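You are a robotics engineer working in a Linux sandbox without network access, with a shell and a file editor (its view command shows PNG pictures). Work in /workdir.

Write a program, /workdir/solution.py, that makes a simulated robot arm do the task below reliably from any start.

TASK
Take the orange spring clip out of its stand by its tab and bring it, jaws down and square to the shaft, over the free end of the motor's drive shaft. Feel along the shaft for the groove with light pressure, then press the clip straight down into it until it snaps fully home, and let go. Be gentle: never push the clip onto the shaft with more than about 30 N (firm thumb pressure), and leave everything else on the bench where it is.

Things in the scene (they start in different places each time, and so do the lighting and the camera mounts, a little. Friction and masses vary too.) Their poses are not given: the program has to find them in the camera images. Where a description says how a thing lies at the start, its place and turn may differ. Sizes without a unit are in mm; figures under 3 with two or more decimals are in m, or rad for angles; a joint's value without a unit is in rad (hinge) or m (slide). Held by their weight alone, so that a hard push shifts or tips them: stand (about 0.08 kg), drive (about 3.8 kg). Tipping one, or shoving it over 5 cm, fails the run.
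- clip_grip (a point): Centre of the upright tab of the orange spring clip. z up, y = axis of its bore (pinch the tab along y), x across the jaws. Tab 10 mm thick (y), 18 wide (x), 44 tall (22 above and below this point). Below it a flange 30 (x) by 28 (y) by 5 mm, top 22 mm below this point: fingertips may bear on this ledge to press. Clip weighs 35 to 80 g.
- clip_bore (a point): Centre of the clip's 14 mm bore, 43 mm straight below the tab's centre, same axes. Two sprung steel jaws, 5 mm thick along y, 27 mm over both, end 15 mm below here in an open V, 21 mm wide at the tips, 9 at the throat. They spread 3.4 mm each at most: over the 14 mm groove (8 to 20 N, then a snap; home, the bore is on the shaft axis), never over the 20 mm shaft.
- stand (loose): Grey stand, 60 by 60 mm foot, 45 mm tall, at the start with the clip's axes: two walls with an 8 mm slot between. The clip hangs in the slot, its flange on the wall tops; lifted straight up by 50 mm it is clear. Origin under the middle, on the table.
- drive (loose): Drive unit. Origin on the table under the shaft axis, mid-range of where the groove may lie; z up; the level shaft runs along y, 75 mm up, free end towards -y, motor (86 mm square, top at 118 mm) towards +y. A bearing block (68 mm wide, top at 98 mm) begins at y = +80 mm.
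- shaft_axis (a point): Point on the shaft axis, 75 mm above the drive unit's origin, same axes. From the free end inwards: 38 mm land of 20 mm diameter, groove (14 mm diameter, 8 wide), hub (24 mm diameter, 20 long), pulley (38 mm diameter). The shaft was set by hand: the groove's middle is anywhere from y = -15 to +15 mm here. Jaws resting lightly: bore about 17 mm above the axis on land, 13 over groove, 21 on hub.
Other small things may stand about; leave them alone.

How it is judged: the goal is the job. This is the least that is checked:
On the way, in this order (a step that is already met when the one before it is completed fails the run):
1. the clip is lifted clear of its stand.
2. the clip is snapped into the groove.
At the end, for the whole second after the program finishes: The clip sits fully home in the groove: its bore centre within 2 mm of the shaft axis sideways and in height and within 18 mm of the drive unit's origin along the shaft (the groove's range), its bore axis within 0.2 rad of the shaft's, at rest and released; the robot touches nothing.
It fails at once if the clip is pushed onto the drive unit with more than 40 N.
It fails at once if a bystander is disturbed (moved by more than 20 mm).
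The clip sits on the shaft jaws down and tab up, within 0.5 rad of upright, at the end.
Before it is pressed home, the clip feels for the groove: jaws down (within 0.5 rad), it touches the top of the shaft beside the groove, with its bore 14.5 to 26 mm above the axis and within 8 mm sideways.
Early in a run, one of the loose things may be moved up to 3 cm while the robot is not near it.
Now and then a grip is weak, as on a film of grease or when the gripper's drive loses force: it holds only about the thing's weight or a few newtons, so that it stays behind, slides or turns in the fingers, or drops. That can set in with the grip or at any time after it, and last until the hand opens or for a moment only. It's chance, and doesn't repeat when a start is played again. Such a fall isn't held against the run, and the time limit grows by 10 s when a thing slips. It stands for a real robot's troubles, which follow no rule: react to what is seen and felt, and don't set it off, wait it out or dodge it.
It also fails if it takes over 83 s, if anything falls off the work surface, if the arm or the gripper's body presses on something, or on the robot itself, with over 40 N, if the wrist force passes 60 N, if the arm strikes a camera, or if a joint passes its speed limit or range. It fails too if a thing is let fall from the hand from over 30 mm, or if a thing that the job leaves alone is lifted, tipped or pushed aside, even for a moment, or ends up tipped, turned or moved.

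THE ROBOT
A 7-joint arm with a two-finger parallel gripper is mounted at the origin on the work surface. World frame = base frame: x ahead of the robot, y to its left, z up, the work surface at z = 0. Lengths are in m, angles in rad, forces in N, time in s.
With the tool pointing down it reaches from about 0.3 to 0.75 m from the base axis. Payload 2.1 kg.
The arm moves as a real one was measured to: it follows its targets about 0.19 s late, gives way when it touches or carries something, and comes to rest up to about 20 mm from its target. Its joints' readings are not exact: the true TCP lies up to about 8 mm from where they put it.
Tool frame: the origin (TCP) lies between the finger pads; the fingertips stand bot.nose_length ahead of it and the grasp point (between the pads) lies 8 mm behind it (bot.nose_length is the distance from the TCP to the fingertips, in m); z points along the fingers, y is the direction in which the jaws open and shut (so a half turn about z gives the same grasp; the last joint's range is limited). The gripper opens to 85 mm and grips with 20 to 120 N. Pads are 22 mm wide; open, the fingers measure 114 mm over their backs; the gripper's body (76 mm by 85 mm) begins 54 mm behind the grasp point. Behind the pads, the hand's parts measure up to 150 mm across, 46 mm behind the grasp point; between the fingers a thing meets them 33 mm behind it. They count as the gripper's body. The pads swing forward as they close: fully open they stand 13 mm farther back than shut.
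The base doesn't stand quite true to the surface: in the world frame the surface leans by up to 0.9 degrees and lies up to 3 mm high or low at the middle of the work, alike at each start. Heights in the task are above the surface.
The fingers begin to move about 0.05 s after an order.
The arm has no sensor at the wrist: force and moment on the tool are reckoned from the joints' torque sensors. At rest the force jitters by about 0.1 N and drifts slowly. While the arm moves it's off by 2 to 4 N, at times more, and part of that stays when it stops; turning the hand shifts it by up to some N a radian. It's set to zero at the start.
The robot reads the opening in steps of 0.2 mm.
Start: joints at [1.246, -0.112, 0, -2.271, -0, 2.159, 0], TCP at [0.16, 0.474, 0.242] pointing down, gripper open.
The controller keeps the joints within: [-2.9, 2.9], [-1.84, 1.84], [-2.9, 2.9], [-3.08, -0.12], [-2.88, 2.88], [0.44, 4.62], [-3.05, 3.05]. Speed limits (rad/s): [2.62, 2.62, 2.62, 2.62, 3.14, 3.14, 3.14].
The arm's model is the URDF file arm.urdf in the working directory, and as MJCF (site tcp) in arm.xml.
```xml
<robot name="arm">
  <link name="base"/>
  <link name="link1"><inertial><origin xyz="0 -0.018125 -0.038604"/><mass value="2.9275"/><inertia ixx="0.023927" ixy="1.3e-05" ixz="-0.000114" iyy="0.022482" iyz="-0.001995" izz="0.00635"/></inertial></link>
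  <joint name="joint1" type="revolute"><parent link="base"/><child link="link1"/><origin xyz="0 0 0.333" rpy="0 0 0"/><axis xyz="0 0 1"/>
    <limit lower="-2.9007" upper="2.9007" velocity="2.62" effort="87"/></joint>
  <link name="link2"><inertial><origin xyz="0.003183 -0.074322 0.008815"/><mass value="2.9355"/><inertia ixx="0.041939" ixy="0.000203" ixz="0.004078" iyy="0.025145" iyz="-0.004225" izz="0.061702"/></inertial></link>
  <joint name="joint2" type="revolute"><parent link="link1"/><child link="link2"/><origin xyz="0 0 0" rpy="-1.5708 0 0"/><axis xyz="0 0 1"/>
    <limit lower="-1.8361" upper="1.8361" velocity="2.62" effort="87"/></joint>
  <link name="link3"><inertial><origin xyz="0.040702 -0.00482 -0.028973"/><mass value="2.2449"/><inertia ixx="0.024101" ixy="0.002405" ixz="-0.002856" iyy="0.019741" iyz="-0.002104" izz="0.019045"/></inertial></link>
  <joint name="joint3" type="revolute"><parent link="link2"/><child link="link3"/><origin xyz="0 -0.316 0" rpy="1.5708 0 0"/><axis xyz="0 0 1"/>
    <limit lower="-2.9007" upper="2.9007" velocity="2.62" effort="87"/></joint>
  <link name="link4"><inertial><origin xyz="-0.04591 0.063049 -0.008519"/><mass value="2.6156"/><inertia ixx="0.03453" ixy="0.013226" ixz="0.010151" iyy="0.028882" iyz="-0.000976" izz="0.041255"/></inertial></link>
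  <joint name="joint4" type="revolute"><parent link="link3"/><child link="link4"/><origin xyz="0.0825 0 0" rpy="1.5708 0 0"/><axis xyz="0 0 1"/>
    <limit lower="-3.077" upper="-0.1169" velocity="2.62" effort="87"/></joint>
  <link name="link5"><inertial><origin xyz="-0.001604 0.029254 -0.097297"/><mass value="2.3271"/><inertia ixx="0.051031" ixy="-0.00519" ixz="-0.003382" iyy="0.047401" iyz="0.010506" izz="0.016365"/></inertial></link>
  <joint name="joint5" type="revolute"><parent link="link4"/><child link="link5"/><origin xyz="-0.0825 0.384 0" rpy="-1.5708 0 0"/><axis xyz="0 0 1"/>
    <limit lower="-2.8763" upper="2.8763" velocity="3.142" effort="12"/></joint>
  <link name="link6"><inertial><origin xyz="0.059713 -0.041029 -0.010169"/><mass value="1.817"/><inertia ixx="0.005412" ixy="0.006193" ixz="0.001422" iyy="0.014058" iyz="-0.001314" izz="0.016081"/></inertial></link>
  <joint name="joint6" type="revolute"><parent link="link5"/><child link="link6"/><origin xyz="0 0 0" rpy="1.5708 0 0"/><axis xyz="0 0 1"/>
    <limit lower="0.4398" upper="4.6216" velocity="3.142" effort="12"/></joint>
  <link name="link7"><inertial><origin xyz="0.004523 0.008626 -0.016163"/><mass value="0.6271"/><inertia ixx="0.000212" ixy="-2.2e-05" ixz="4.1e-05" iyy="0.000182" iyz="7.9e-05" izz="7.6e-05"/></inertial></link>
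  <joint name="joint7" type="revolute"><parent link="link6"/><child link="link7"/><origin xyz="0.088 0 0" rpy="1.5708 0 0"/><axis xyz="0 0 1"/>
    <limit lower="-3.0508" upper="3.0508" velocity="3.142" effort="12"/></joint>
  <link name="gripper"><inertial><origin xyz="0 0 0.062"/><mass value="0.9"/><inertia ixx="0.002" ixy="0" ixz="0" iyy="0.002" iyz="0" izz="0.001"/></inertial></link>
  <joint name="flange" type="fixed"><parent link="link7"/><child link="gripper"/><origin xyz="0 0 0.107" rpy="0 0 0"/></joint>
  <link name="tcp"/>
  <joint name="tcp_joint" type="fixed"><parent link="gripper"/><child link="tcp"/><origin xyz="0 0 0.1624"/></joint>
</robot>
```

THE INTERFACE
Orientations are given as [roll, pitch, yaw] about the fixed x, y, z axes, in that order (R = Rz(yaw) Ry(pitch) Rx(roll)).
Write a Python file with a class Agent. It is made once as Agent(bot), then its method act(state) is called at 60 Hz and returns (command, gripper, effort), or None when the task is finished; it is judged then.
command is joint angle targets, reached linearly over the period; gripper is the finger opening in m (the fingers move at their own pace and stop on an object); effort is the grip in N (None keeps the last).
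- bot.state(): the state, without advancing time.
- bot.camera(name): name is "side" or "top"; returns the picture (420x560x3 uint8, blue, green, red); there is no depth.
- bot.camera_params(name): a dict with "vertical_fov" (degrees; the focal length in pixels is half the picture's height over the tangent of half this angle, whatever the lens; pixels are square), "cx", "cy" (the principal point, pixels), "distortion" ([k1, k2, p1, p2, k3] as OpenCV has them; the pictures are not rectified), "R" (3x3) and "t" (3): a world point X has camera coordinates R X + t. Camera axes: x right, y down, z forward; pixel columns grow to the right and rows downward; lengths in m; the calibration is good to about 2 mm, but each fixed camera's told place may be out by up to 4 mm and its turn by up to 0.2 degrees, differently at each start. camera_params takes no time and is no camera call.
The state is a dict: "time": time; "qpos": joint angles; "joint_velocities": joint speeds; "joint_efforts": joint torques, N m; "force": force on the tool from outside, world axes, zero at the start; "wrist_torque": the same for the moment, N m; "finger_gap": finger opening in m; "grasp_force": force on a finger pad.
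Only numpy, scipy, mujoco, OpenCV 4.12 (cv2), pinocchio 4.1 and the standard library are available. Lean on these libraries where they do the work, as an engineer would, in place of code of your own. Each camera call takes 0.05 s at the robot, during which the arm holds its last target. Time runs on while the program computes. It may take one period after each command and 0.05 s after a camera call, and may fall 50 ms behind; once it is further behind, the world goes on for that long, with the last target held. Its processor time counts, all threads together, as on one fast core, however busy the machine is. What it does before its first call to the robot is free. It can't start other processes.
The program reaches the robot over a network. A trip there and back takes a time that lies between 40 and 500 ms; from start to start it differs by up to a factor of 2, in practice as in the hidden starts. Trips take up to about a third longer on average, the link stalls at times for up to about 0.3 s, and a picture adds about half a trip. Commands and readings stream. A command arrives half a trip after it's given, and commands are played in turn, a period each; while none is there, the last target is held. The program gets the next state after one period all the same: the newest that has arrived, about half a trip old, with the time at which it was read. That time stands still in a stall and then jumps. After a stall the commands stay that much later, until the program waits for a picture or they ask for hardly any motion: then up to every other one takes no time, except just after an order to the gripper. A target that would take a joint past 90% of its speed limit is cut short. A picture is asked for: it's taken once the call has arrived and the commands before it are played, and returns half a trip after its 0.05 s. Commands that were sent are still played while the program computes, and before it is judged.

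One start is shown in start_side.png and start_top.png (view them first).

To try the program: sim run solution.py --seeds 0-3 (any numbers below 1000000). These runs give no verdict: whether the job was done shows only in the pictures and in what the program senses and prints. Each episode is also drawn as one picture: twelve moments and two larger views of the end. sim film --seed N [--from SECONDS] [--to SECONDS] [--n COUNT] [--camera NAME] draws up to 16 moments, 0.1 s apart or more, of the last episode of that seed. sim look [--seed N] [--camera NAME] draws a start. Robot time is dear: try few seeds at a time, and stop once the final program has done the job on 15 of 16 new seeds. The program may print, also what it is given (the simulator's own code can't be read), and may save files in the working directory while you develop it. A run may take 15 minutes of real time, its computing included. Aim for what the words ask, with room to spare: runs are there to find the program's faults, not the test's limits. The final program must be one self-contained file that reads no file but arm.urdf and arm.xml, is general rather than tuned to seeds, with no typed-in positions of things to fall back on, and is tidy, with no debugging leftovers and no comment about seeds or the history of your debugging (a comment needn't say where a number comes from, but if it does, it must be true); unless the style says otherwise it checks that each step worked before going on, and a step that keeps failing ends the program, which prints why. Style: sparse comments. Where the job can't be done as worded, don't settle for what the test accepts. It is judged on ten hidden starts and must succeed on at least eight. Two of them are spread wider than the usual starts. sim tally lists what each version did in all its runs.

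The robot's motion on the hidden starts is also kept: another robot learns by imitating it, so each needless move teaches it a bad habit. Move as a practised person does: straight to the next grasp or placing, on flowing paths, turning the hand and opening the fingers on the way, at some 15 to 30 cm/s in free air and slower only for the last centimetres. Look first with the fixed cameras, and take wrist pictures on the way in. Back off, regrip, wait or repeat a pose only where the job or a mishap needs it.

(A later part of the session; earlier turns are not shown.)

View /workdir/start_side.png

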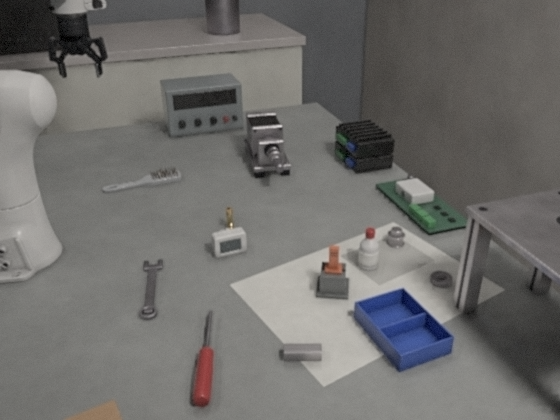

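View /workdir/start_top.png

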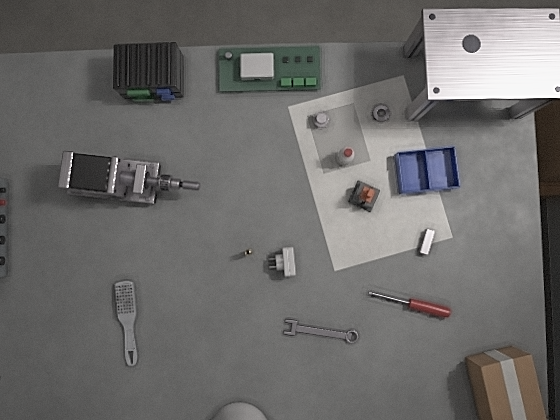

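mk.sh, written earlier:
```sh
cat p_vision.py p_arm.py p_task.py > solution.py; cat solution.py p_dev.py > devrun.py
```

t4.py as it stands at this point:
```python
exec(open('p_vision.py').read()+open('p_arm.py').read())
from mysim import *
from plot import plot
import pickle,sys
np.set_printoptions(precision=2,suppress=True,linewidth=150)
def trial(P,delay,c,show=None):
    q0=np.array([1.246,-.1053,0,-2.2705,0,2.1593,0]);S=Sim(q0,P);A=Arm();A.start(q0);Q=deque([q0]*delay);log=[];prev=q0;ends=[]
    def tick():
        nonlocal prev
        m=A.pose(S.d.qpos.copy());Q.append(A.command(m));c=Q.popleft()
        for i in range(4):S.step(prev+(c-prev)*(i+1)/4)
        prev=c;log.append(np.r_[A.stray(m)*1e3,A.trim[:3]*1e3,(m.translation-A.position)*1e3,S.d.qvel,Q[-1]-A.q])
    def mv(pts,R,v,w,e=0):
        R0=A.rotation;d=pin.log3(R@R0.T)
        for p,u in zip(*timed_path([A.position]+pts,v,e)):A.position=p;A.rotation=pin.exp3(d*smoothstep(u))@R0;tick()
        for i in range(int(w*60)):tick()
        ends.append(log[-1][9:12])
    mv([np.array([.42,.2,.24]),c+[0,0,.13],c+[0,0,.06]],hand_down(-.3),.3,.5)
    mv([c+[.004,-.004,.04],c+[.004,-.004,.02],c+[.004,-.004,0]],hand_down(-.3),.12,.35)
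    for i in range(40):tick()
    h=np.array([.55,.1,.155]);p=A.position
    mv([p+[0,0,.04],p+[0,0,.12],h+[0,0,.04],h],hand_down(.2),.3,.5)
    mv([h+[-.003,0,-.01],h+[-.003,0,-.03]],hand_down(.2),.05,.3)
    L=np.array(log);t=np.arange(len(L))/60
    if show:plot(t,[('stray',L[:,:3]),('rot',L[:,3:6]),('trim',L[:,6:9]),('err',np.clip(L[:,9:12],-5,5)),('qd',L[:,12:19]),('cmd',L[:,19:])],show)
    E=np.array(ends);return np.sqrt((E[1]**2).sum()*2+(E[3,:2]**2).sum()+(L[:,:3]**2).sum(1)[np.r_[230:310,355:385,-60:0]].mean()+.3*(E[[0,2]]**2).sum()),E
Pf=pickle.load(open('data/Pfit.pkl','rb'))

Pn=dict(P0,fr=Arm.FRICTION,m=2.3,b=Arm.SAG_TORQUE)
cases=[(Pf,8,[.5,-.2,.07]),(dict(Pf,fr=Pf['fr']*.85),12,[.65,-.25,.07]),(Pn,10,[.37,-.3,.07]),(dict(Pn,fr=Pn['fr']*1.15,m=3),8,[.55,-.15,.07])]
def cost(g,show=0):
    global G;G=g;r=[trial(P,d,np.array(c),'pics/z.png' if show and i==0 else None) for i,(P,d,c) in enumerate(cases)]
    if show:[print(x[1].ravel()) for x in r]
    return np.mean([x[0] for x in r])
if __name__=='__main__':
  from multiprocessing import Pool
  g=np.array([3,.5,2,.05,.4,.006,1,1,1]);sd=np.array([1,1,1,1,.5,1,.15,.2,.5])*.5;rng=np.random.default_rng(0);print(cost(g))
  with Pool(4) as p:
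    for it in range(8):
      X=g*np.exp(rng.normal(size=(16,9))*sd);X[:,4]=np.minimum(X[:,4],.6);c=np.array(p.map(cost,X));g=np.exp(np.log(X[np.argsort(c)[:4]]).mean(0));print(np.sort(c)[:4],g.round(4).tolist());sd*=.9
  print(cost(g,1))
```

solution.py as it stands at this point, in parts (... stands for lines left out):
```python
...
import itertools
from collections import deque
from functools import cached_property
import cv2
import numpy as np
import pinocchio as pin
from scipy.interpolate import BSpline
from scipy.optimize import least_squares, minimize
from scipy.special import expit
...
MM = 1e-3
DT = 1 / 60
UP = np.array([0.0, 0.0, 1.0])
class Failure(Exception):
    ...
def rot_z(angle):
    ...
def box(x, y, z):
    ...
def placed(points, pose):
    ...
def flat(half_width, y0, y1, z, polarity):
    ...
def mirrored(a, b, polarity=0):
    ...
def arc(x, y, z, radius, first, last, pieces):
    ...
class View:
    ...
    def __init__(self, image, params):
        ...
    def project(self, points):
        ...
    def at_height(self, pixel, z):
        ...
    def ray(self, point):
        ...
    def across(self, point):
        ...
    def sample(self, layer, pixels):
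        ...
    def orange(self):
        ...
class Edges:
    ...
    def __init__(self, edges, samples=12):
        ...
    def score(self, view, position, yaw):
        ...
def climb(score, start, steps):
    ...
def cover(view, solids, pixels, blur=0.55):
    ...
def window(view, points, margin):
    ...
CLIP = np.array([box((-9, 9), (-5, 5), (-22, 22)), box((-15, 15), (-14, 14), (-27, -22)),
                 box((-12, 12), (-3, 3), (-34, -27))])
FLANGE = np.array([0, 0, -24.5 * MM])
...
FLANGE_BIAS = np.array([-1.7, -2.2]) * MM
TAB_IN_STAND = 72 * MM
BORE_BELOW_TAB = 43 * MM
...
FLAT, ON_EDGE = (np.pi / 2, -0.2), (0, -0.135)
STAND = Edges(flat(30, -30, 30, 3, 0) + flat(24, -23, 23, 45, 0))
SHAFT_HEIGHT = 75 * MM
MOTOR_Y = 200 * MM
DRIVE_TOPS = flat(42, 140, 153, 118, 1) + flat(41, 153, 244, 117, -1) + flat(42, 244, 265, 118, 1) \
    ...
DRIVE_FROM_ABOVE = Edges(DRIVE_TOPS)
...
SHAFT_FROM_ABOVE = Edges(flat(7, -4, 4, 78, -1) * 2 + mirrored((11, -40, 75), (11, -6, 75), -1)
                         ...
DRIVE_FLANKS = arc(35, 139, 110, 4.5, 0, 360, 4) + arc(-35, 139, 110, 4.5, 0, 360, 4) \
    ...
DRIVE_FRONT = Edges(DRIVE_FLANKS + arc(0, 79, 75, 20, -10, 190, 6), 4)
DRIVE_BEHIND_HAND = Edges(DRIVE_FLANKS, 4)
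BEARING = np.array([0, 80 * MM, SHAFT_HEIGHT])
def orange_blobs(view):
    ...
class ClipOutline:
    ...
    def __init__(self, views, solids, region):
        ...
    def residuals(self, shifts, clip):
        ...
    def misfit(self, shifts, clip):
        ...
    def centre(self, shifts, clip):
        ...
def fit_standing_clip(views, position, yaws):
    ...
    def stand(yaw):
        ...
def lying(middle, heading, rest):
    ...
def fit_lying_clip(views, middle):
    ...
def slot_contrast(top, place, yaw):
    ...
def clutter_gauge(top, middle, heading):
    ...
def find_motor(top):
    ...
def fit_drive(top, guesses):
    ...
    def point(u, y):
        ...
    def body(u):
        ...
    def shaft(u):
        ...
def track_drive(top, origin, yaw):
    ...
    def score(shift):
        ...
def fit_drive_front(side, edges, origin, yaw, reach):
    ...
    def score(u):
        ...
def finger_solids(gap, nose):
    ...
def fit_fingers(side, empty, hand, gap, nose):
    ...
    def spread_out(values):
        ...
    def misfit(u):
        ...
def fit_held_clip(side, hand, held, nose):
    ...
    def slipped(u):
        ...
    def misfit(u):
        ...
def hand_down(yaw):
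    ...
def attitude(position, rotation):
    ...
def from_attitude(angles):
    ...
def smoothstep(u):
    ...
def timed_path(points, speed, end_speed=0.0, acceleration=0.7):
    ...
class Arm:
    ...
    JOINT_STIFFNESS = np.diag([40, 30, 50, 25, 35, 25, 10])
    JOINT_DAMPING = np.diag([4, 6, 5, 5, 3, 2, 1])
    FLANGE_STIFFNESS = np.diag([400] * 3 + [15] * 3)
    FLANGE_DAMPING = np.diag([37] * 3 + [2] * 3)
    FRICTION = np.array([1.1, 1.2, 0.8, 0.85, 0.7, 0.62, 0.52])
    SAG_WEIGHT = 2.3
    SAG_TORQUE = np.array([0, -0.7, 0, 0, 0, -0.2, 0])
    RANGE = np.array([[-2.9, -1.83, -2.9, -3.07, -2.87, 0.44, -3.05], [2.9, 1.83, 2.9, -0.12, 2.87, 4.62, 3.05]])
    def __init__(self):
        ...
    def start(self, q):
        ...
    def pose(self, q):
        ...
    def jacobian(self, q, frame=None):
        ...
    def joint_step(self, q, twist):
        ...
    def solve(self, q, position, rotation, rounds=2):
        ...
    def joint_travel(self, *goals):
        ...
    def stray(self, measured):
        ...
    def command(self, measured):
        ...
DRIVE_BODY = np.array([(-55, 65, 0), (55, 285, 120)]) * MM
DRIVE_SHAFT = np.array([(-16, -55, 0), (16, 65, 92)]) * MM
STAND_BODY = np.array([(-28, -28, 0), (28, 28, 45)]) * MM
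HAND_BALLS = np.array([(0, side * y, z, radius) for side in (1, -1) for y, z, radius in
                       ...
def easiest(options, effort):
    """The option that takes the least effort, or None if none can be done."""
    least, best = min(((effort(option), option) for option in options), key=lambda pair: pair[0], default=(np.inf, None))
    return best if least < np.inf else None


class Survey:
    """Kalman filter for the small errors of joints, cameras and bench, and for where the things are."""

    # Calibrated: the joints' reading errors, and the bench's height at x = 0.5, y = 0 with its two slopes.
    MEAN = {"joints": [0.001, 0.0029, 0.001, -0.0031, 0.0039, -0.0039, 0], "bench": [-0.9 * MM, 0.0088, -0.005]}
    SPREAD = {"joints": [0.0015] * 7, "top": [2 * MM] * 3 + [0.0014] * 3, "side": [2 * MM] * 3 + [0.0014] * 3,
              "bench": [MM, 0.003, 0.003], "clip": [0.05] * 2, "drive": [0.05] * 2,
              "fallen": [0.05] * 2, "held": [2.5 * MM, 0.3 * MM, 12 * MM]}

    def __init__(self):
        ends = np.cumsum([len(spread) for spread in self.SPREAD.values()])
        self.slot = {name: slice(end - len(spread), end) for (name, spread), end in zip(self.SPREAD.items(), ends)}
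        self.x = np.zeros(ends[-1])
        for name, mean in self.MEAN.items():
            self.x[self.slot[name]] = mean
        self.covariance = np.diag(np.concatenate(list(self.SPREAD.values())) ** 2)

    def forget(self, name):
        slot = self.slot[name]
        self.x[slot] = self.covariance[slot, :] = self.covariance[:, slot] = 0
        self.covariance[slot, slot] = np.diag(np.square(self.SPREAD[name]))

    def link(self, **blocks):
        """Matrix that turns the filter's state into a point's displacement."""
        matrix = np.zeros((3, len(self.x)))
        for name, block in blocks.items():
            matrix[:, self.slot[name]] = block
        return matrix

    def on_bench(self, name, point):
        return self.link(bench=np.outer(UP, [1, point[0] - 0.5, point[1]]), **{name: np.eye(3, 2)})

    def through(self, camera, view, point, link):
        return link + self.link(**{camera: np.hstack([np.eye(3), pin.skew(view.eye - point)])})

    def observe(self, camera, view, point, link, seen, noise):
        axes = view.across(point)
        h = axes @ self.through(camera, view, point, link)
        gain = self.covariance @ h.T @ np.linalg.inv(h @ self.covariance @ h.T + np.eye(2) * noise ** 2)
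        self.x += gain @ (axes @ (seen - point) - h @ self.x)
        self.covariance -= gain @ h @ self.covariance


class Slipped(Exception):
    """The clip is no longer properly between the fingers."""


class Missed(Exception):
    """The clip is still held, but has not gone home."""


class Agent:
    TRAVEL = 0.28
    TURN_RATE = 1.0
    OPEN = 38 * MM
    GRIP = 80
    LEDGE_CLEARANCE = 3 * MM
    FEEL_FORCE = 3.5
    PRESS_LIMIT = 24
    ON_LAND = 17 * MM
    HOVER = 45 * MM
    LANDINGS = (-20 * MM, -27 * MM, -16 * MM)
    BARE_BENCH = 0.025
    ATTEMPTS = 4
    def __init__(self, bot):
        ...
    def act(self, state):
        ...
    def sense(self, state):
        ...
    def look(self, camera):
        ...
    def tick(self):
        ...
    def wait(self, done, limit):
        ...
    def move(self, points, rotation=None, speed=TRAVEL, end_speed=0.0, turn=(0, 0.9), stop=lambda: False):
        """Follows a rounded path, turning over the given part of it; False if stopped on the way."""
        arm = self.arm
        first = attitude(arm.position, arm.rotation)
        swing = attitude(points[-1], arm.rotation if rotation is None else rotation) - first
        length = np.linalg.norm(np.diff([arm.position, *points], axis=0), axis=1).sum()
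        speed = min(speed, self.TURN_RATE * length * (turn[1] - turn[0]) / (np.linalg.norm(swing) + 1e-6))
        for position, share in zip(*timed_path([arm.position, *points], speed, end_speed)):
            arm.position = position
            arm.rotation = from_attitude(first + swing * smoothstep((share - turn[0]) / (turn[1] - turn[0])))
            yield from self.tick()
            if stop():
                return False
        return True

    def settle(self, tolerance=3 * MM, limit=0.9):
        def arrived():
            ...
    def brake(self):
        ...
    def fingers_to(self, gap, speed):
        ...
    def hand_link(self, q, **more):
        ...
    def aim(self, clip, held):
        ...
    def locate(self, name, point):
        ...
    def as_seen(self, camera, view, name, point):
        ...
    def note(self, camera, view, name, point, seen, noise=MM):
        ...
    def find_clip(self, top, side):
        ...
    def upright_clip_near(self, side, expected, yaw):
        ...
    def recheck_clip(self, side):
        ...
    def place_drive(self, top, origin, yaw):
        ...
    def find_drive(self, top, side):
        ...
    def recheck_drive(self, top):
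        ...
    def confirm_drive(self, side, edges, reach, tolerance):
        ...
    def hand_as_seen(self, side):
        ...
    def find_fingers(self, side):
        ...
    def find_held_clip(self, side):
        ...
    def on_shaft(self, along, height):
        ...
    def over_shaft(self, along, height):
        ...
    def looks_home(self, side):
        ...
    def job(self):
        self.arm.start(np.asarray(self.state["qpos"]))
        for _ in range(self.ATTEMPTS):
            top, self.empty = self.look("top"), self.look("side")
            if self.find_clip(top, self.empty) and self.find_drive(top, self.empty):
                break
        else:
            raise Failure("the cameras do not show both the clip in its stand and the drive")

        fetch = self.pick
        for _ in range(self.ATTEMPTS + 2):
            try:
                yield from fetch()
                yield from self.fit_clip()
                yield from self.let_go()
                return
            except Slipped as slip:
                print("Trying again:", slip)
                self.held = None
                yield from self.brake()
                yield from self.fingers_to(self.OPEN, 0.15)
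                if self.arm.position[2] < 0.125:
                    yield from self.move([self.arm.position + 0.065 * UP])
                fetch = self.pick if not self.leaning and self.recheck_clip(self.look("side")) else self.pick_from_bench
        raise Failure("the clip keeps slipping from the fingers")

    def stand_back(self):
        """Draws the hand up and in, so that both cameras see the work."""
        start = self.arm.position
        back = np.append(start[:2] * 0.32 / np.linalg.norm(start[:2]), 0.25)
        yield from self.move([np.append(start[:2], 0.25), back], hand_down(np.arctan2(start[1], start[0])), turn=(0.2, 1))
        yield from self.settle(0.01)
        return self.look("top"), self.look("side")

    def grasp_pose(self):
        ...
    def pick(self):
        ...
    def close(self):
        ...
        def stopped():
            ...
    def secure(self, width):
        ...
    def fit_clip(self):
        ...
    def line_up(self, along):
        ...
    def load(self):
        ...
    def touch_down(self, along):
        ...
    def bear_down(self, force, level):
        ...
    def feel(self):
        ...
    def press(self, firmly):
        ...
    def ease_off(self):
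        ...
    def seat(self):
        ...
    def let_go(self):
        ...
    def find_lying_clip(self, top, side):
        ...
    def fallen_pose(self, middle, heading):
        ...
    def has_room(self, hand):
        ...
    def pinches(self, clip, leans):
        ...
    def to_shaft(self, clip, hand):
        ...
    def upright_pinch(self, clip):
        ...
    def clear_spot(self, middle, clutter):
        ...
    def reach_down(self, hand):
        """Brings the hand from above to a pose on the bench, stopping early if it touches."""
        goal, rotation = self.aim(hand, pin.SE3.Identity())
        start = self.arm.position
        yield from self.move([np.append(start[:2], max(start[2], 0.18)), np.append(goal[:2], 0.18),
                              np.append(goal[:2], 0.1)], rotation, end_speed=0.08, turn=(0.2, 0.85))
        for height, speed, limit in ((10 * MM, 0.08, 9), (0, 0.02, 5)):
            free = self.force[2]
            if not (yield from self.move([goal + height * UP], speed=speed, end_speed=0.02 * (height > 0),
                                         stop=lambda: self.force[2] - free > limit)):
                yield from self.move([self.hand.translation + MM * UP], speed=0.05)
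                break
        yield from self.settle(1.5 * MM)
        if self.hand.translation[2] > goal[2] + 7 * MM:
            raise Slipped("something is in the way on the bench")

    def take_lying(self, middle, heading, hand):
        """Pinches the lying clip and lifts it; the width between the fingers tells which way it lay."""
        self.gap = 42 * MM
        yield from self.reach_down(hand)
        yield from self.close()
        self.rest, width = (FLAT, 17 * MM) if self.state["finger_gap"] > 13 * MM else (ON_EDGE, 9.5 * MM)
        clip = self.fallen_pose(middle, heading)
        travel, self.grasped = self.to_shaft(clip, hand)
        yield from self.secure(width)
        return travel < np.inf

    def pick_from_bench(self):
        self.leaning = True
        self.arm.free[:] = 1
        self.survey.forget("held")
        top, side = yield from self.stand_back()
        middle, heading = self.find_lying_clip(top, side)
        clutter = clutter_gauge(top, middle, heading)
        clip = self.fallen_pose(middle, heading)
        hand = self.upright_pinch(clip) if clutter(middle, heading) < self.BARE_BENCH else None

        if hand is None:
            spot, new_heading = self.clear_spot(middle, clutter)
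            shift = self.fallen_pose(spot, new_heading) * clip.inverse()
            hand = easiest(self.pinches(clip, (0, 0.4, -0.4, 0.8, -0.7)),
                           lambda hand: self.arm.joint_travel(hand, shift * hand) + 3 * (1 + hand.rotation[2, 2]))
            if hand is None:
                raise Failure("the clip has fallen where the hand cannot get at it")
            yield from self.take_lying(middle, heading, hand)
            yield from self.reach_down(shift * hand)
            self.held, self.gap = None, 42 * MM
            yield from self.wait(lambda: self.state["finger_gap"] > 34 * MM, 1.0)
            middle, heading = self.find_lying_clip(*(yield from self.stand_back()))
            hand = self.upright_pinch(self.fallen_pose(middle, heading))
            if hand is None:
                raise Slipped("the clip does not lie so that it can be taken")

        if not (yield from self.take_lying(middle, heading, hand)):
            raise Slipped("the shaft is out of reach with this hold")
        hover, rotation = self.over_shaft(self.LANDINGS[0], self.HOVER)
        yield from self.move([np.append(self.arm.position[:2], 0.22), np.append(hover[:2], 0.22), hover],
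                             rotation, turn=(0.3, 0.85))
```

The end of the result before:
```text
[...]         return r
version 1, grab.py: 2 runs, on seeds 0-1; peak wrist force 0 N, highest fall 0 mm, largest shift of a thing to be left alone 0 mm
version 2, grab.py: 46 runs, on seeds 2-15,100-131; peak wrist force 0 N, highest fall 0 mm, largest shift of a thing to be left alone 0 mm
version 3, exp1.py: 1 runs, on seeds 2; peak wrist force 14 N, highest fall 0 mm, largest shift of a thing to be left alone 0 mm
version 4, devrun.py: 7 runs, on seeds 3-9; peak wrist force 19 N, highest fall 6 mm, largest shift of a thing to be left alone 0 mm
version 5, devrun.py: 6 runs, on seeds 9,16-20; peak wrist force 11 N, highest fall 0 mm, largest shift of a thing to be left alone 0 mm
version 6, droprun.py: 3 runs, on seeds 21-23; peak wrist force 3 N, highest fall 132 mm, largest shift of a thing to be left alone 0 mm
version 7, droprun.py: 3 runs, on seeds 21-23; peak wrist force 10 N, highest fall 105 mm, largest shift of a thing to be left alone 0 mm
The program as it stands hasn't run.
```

```bash
cd /workdir && sed -n 328,540p p_task.py
```

```text
                fetch = self.pick if not self.leaning and self.recheck_clip(self.look("side")) else self.pick_from_bench
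        raise Failure("the clip keeps slipping from the fingers")

    def stand_back(self):
        """Draws the hand up and in, so that both cameras see the work."""
        start = self.arm.position
        back = np.append(start[:2] * 0.32 / np.linalg.norm(start[:2]), 0.25)
        yield from self.move([np.append(start[:2], 0.25), back], hand_down(np.arctan2(start[1], start[0])), turn=(0.2, 1))
        yield from self.settle(0.01)
        return self.look("top"), self.look("side")

    def grasp_pose(self):
        self.grasped = pin.SE3(hand_down(0), np.array([0, 0, self.nose + self.LEDGE_CLEARANCE - 22 * MM]))
        self.survey.forget("held")
        return self.aim(pin.SE3(rot_z(self.clip_yaw), self.locate("clip", self.clip_point)), self.grasped)

    def pick(self):
        grasp, rotation = self.grasp_pose()
        hover, start = grasp + 62 * MM * UP, self.arm.position
        if np.linalg.norm((hover - start)[:2]) > 0.15:
            middle = (start + hover) / 2
            middle[:2] *= max(1, 0.42 / np.linalg.norm(middle[:2]))
            middle[2] = max(start[2], 0.2)
            yield from self.move([middle, hover + 0.06 * UP, hover], rotation)
        else:
            yield from self.move([np.append(hover[:2], max(start[2], hover[2] + 5 * MM)), hover], rotation)
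        yield from self.settle()

        side = self.look("side")
        if not self.recheck_clip(side):
            raise Slipped("the clip is not in its stand")
        self.find_fingers(side)
        grasp, rotation = self.grasp_pose()
        free = self.force[2]
        if not (yield from self.move([grasp + 52 * MM * UP, grasp + 38 * MM * UP, grasp], rotation, 0.11, turn=(0, 0.5),
                                     stop=lambda: self.force[2] - free > 8)):
            raise Slipped("a finger met something on the way down")
        yield from self.settle(1.5 * MM, 0.6)

        yield from self.close()
        if 16 * MM < self.state["finger_gap"] < 20 * MM:
            self.clip_yaw -= np.copysign(np.pi / 2, self.clip_yaw)
        self.recheck_drive(self.look("top"))
        yield from self.secure(9.5 * MM)

        hover, rotation = self.over_shaft(self.LANDINGS[0], self.HOVER)
        start = self.arm.position
        lifted = np.append(start[:2], max(start[2] + 0.11, hover[2] + 0.025))
        yield from self.move([start + 0.04 * UP, lifted, hover + 0.035 * UP, hover], rotation, turn=(0.3, 0.92))

    def close(self):
        yield from self.fingers_to(0, 0.08)
        gaps = deque([np.inf], maxlen=3)

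        def stopped():
            gaps.append(self.state["finger_gap"])
            return gaps[-1] < 3 * MM or (np.ptp(gaps) < 0.5 * MM and self.state["grasp_force"] > 1.5)

        yield from self.wait(stopped, 0.8)

    def secure(self, width):
        """Checks the grip on the tab, and takes it anew while it feels weak."""
        for _ in range(self.ATTEMPTS - 1):
            if abs(self.state["finger_gap"] - width) > 3.5 * MM or self.state["grasp_force"] > self.GRIP / 3:
                break
            print("Gripping again: the grip is weak")
            self.gap = self.state["finger_gap"]
            yield from self.fingers_to(width + 16 * MM, 0.15)
            yield from self.wait(lambda: self.state["finger_gap"] > width + 12 * MM, 0.8)
            yield from self.close()
        if abs(self.state["finger_gap"] - width) > 3.5 * MM:
            raise Slipped("the fingers did not close on the tab")
        self.held = self.grasped

    def fit_clip(self):
        for attempt, along in enumerate(self.LANDINGS):
            try:
                if attempt:
                    hover, rotation = self.over_shaft(along, self.HOVER)
                    yield from self.move([np.append(self.arm.position[:2], hover[2] + 5 * MM), hover], rotation, 0.1)
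                yield from self.line_up(along)
                yield from self.touch_down(along)
                yield from self.feel()
                yield from self.seat()
                return
            except Missed as miss:
                print("Trying again:", miss)
                yield from self.ease_off()
                self.arm.touching = False
        raise Failure("the clip does not go into the groove")

    def line_up(self, along):
        yield from self.settle()
        if self.leaning:
            return
        side = self.look("side")
        if not self.confirm_drive(side, DRIVE_BEHIND_HAND, 33 * MM, 3.5 * MM):
            if not self.find_drive(*(yield from self.stand_back())):
                raise Failure("the drive has moved and cannot be found again")
            hover, rotation = self.over_shaft(along, self.HOVER)
            yield from self.move([np.append(hover[:2], 0.22), hover], rotation)
            yield from self.settle()
            side = self.look("side")
        self.find_held_clip(side)

    def load(self):
        return self.force - self.unloaded

    def touch_down(self, along):
        arm = self.arm
        near, rotation = self.over_shaft(along, self.ON_LAND + 7 * MM)
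        pace = 0.014
        yield from self.move([np.append(near[:2], (near[2] + arm.position[2]) / 2), near], rotation, 0.07, pace)
        self.unloaded = self.force
        # A clip that hangs low in a weak grip slides back up before the hand feels anything.
        slid = max(0, self.survey.x[self.survey.slot["held"]][2])
        while not (self.load()[2] > 4 or self.load()[2] > 2 and self.speed[2] > -pace / 2):
            if self.hand.translation[2] < near[2] - 17 * MM - slid:
                raise Missed("the clip does not meet the shaft")
            arm.position = arm.position - pace * DT * UP
            yield from self.tick()
        arm.touching = True

    def bear_down(self, force, level):
        """One period of pushing down with the given force while giving way across the shaft."""
        arm = self.arm
        arm.push = arm.push + 0.15 * (-force * UP - arm.push)
        arm.position = arm.position + 0.15 * (level - arm.position[2]) * UP
        across = self.drive.rotation[:, 0]
        arm.trim[:3] += 2.5 * DT * across * (across @ (self.hand.translation - arm.position - arm.trim[:3]))
        yield from self.tick()
        off = self.hand.translation - self.in_groove
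        if abs(off @ across) > 12 * MM or off[2] < -22 * MM:
            raise Missed("the clip has run off the shaft")

    def feel(self):
        """Slides the jaws along the land until they drop into the groove and meet the hub."""
        arm = self.arm
        axis = self.drive.rotation[:, 1]
        level = self.land = self.hand.translation[2]
        self.in_groove = np.append(self.over_shaft(0, 0)[0][:2], level - 4 * MM)
        force, pace = self.FEEL_FORCE, 0.0
        while True:
            pace = min(pace + 0.1 * DT, 0.018)
            arm.position = arm.position + pace * DT * axis
            force = np.clip(force + 2 * DT * (self.FEEL_FORCE - self.load()[2]), 2, 7)
            yield from self.bear_down(force, level)
            here = (self.hand.translation - self.in_groove) @ axis
            lag = (arm.position - self.hand.translation) @ axis
            stopped = self.speed @ axis < 0.004 and -self.load() @ axis > 2
            if here < -10 * MM:
                self.land = self.hand.translation[2]
            elif stopped and lag > (6 * MM if self.land - self.hand.translation[2] > 2.5 * MM else 11 * MM):
                return
            if here > 14 * MM or lag > 22 * MM:
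                raise Missed("no groove was felt")

    def press(self, firmly):
        """Presses with rising force; True if the clip has sunk as far as its home and stopped there."""
        arm = self.arm
        axis = self.drive.rotation[:, 1]
        middle = self.hand.translation @ axis - MM
        level, force = self.hand.translation[2], -arm.push[2]
        while True:
            arm.position = arm.position + 0.15 * (middle - arm.position @ axis) * axis
            force += 9 * DT
            yield from self.bear_down(force, level)
            sunk = self.land - self.hand.translation[2] > 13 * MM
            if sunk and not firmly and self.speed[2] > -0.006 and self.load()[2] > 3:
                return True
            if self.load()[2] > self.PRESS_LIMIT or force > self.PRESS_LIMIT + 10:
                return sunk

    def ease_off(self):
        arm = self.arm
        push, start = arm.push, arm.position + arm.trim[:3]
        arm.position, arm.touching = start, True
        arm.q = arm.solve(arm.q, start, arm.rotation)
        arm.trim[:] = 0
        for share in np.linspace(0, 1, 16):
            arm.push = (1 - share) ** 3 * push
            arm.position = start + smoothstep(share) * (self.hand.translation - start)
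            yield from self.tick()
        yield from self.tick()

    def seat(self):
        for firmly in (False, True):
            sunk = yield from self.press(firmly)
            yield from self.ease_off()
            seen_home = None if self.leaning else self.looks_home(self.look("side"))
            if sunk if seen_home is None else seen_home:
                return
            if not sunk:
                break
        raise Missed("the clip did not snap home")

    def let_go(self):
        self.held = None
        width = self.gap = self.state["finger_gap"]
        yield from self.fingers_to(width + 22 * MM, 0.12)
        if not (yield from self.wait(lambda: self.state["finger_gap"] > width + 8 * MM, 1.5)):
            raise Failure("the fingers do not open")
        self.arm.touching = False
        clear = self.arm.position - 0.035 * self.arm.rotation[:, 2]
        yield from self.move([clear, clear + 0.045 * UP], speed=0.2)
        yield from self.settle(5 * MM)
        side = self.look("side")
        home = self.as_seen("side", side, "drive", self.on_shaft(0, BORE_BELOW_TAB))
        found = self.upright_clip_near(side, home, self.drive_yaw)
        if found is None or abs(side.across(home)[1] @ (found[0] - home)) > 5 * MM:
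            raise Failure("the clip does not look home after letting go")
        print("The clip is home.")
```

```bash
cd /workdir && cp p_task.py p_task_v2.py && python - <<'E'
s=open('p_task.py').read()
def rep(a,b):
    global s
    assert s.count(a)==1,(s.count(a),a)
    s=s.replace(a,b)
rep('''    MEAN = {"joints": [0.001, 0.0029, 0.001, -0.0031, 0.0039, -0.0039, 0], "bench": [-0.9 * MM, 0.0088, -0.005]}
''','''    MEAN = {"joints": [-0.0003, 0.0039, 0.0014, -0.0023, 0.0081, -0.0038, -0.0012],
            "bench": [-1.1 * MM, 0.0082, -0.0048]}
''')
rep('''        speed = min(speed, self.TURN_RATE * length * (turn[1] - turn[0]) / (np.linalg.norm(swing) + 1e-6))
''','''        turn_time = np.linalg.norm(swing / self.TURN_RATES) + 1e-6
        speed = min(speed, length * (turn[1] - turn[0]) / turn_time)
''')
rep("    TURN_RATE = 1.0\n","    TURN_RATES = np.array([0.45, 0.45, 1.0])\n")
rep('''        yield from self.move([np.append(start[:2], max(start[2], 0.18)), np.append(goal[:2], 0.18),
                              np.append(goal[:2], 0.1)], rotation, end_speed=0.08, turn=(0.2, 0.85))
        for height, speed, limit in ((10 * MM, 0.08, 9), (0, 0.02, 5)):
            free = self.force[2]
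            if not (yield from self.move([goal + height * UP], speed=speed, end_speed=0.02 * (height > 0),
                                         stop=lambda: self.force[2] - free > limit)):
                yield from self.move([self.hand.translation + MM * UP], speed=0.05)
                break
''','''        way = [np.append(start[:2], max(start[2], 0.18)), np.append(goal[:2], 0.18), np.append(goal[:2], 0.1),
               goal + 20 * MM * UP]
        for points, speed, end_speed, limit in ((way, 0.2, 0.025, 12), ([goal], 0.025, 0, 5)):
            free = self.force[2]
            if not (yield from self.move(points, rotation, speed, end_speed, (0.15, 0.7),
                                         lambda: self.force[2] - free > limit)):
                yield from self.move([self.hand.translation + MM * UP], speed=0.05)
                break
''')
rep('"""Pinches the lying clip and lifts it; the width between the fingers tells which way it lay."""',
    '"""Pinches the lying clip, whose width tells which way it lies; True if it can be put on the shaft so."""')
rep('''                print("Trying again:", slip)
                self.held = None
                yield from self.brake()
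                yield from self.fingers_to(self.OPEN, 0.15)
                if self.arm.position[2] < 0.125:
                    yield from self.move([self.arm.position + 0.065 * UP])
                fetch = self.pick if not self.leaning and self.recheck_clip(self.look("side")) else self.pick_from_bench
        raise Failure("the clip keeps slipping from the fingers")
''','''                print("Trying again:", slip)
                self.held, fetch = None, self.pick_again
                yield from self.brake()
        raise Failure("the clip keeps slipping from the fingers")

    def pick_again(self):
        """Takes the clip from wherever it has ended up."""
        yield from self.fingers_to(self.OPEN, 0.15)
        if self.arm.position[2] < 0.14:
            yield from self.move([self.arm.position + 0.065 * UP])
        if self.leaning or not self.recheck_clip(self.look("side")):
            top, side = yield from self.stand_back()
            self.recheck_drive(top)
            if self.leaning or not self.find_clip(top, side):
                yield from self.pick_from_bench(top, side)
                return
        yield from self.pick()
''')
rep('''    def pick_from_bench(self):
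        self.leaning = True
        self.arm.free[:] = 1
        self.survey.forget("held")
        top, side = yield from self.stand_back()
''','''    def pick_from_bench(self, top, side):
        self.leaning = True
        self.arm.free[:] = 1
        self.survey.forget("held")
''')
rep('''                if attempt:
                    hover, rotation = self.over_shaft(along, self.HOVER)
                    yield from self.move([np.append(self.arm.position[:2], hover[2] + 5 * MM), hover], rotation, 0.1)
''','''                if attempt:
                    hover, rotation = self.over_shaft(along, self.HOVER)
                    yield from self.move([np.append(self.arm.position[:2], hover[2] + 5 * MM), hover], rotation, 0.1)
                if attempt == 2:
                    yield from self.find_drive_again(along)
''')
rep("    LANDINGS = (-20 * MM, -27 * MM, -16 * MM)","    LANDINGS = (-20 * MM, -27 * MM, -22 * MM, -16 * MM)")
rep('''    def line_up(self, along):
''','''    def find_drive_again(self, along):
        if not self.find_drive(*(yield from self.stand_back())):
            raise Failure("the drive cannot be found again")
        hover, rotation = self.over_shaft(along, self.HOVER)
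        yield from self.move([np.append(hover[:2], 0.22), hover], rotation, turn=(0, 0.8))

    def line_up(self, along):
''')
rep('''            if not self.find_drive(*(yield from self.stand_back())):
                raise Failure("the drive has moved and cannot be found again")
            hover, rotation = self.over_shaft(along, self.HOVER)
            yield from self.move([np.append(hover[:2], 0.22), hover], rotation)
            yield from self.settle()
''','''            yield from self.find_drive_again(along)
            yield from self.settle()
''')
rep('''        yield from self.move([np.append(start[:2], 0.25), back], hand_down(np.arctan2(start[1], start[0])), turn=(0.2, 1))
''','''        rotation = hand_down(np.arctan2(start[1], start[0]))
        yield from self.move([np.append(start[:2], 0.25), back], rotation, turn=(0.2, 1))
''')
open('p_task.py','w').write(s)
v=open('p_vision.py').read()
v=v.replace("< 600]","< 900]")
open('p_vision.py','w').write(v)
E
sh mk.sh; awk 'length>120{print FILENAME": "FNR": "length}' solution.py; python -m pyflakes solution.py 2>&1 | head; cat t8.py; ls data | head -100 | tr '\n' ' '
```

```text
solution.py: 536: 121
solution.py: 553: 121
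import solution as S
from solution import *
import pickle,glob
from dev import rect
np.set_printoptions(precision=2,suppress=True,linewidth=170)
class B: nose_length=.011
out=[]
for f in sorted(glob.glob('data/g_*')):
    d=pickle.load(open(f,'rb'));a=Agent(B());top=View(d['top'],d['top_p']);side=View(d['side'],d['side_p'])
    ok=a.find_clip(top,side),a.find_drive(top,side)
    if not all(ok):print(f,ok);continue
    o,y,g,q=fit_drive(top,find_motor(top));print(a.clip_point[:2],round(a.clip_yaw,2),round(slot_contrast(top,a.clip_point,a.clip_yaw),2),round(fit_standing_clip([top,side],a.clip_point,np.array([a.clip_yaw]))[2],2),a.recheck_clip(side),o[:2],round(y,2),round(g*1e3),np.array(q),round(fit_drive_front(side,DRIVE_FRONT,o,y,.018)[1],2))
    im=rect(d['top'],d['top_p'],(o[0],o[1],y),np.arange(-.04,.04,.0006),np.arange(-.07,.15,.0006),.075);im[67,::6]=(0,255,255);im[::6,117+int(round(g/.0006))]=(0,255,255)
    xs=np.arange(-.04,.04,.0006);out.append(np.hstack([im,rect(d['top'],d['top_p'],(*a.clip_point[:2],a.clip_yaw),xs,xs,.045)]))
out+=[out[0]*0]*(-len(out)%4)
cv2.imwrite('pics/z.png',cv2.convertScaleAbs(np.vstack([np.hstack(out[i:i+4]) for i in range(0,len(out),4)]),alpha=1.4))
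P.pkl Pfit.pkl exp1.pkl g_1799218815977591447.pkl g_1799218816609778365.pkl g_1799218817387827713.pkl g_1799218817530753800.pkl g_1799218839335392099.pkl g_1799218843796170386.pkl g_1799218848986118593.pkl g_1799218849821191622.pkl g_1799218856025535755.pkl g_1799218860052674131.pkl g_1799218879515778007.pkl g_1799218880584642224.pkl g_1799218888620133914.pkl g_1799218889035597588.pkl g_1799218894231082885.pkl g_1799218898174075928.pkl g_1799218903453372902.pkl g_1799218911740884893.pkl g_1799218916292046795.pkl g_1799218916595782110.pkl g_1799218921684980568.pkl g_1799218926360861611.pkl g_1799218941157030303.pkl g_1799218941712234713.pkl g_1799218944477780913.pkl g_1799218948161463580.pkl g_1799218964690783773.pkl g_1799218965031832282.pkl g_1799218965213089383.pkl g_1799218971741167502.pkl g_1799218983060834681.pkl g_1799218983388496563.pkl mp.pkl r_113401065.pkl r_149457646.pkl r_239369766.pkl r_270052818.pkl r_333447606.pkl r_355938379.pkl r_458203764.pkl r_458772813.pkl r_484547710.pkl r_607799961.pkl r_615432017.pkl r_752565875.pkl r_752950471.pkl r_811979907.pkl r_871274338.pkl r_877529481.pkl r_937095726.pkl r_94933103.pkl r_958080752.pkl s00.pkl s01.pkl s02.pkl s03.pkl s04.pkl s05.pkl s06.pkl s07.pkl s08.pkl s09.pkl s10.pkl s11.pkl s12.pkl s13.pkl s14.pkl s15.pkl
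```

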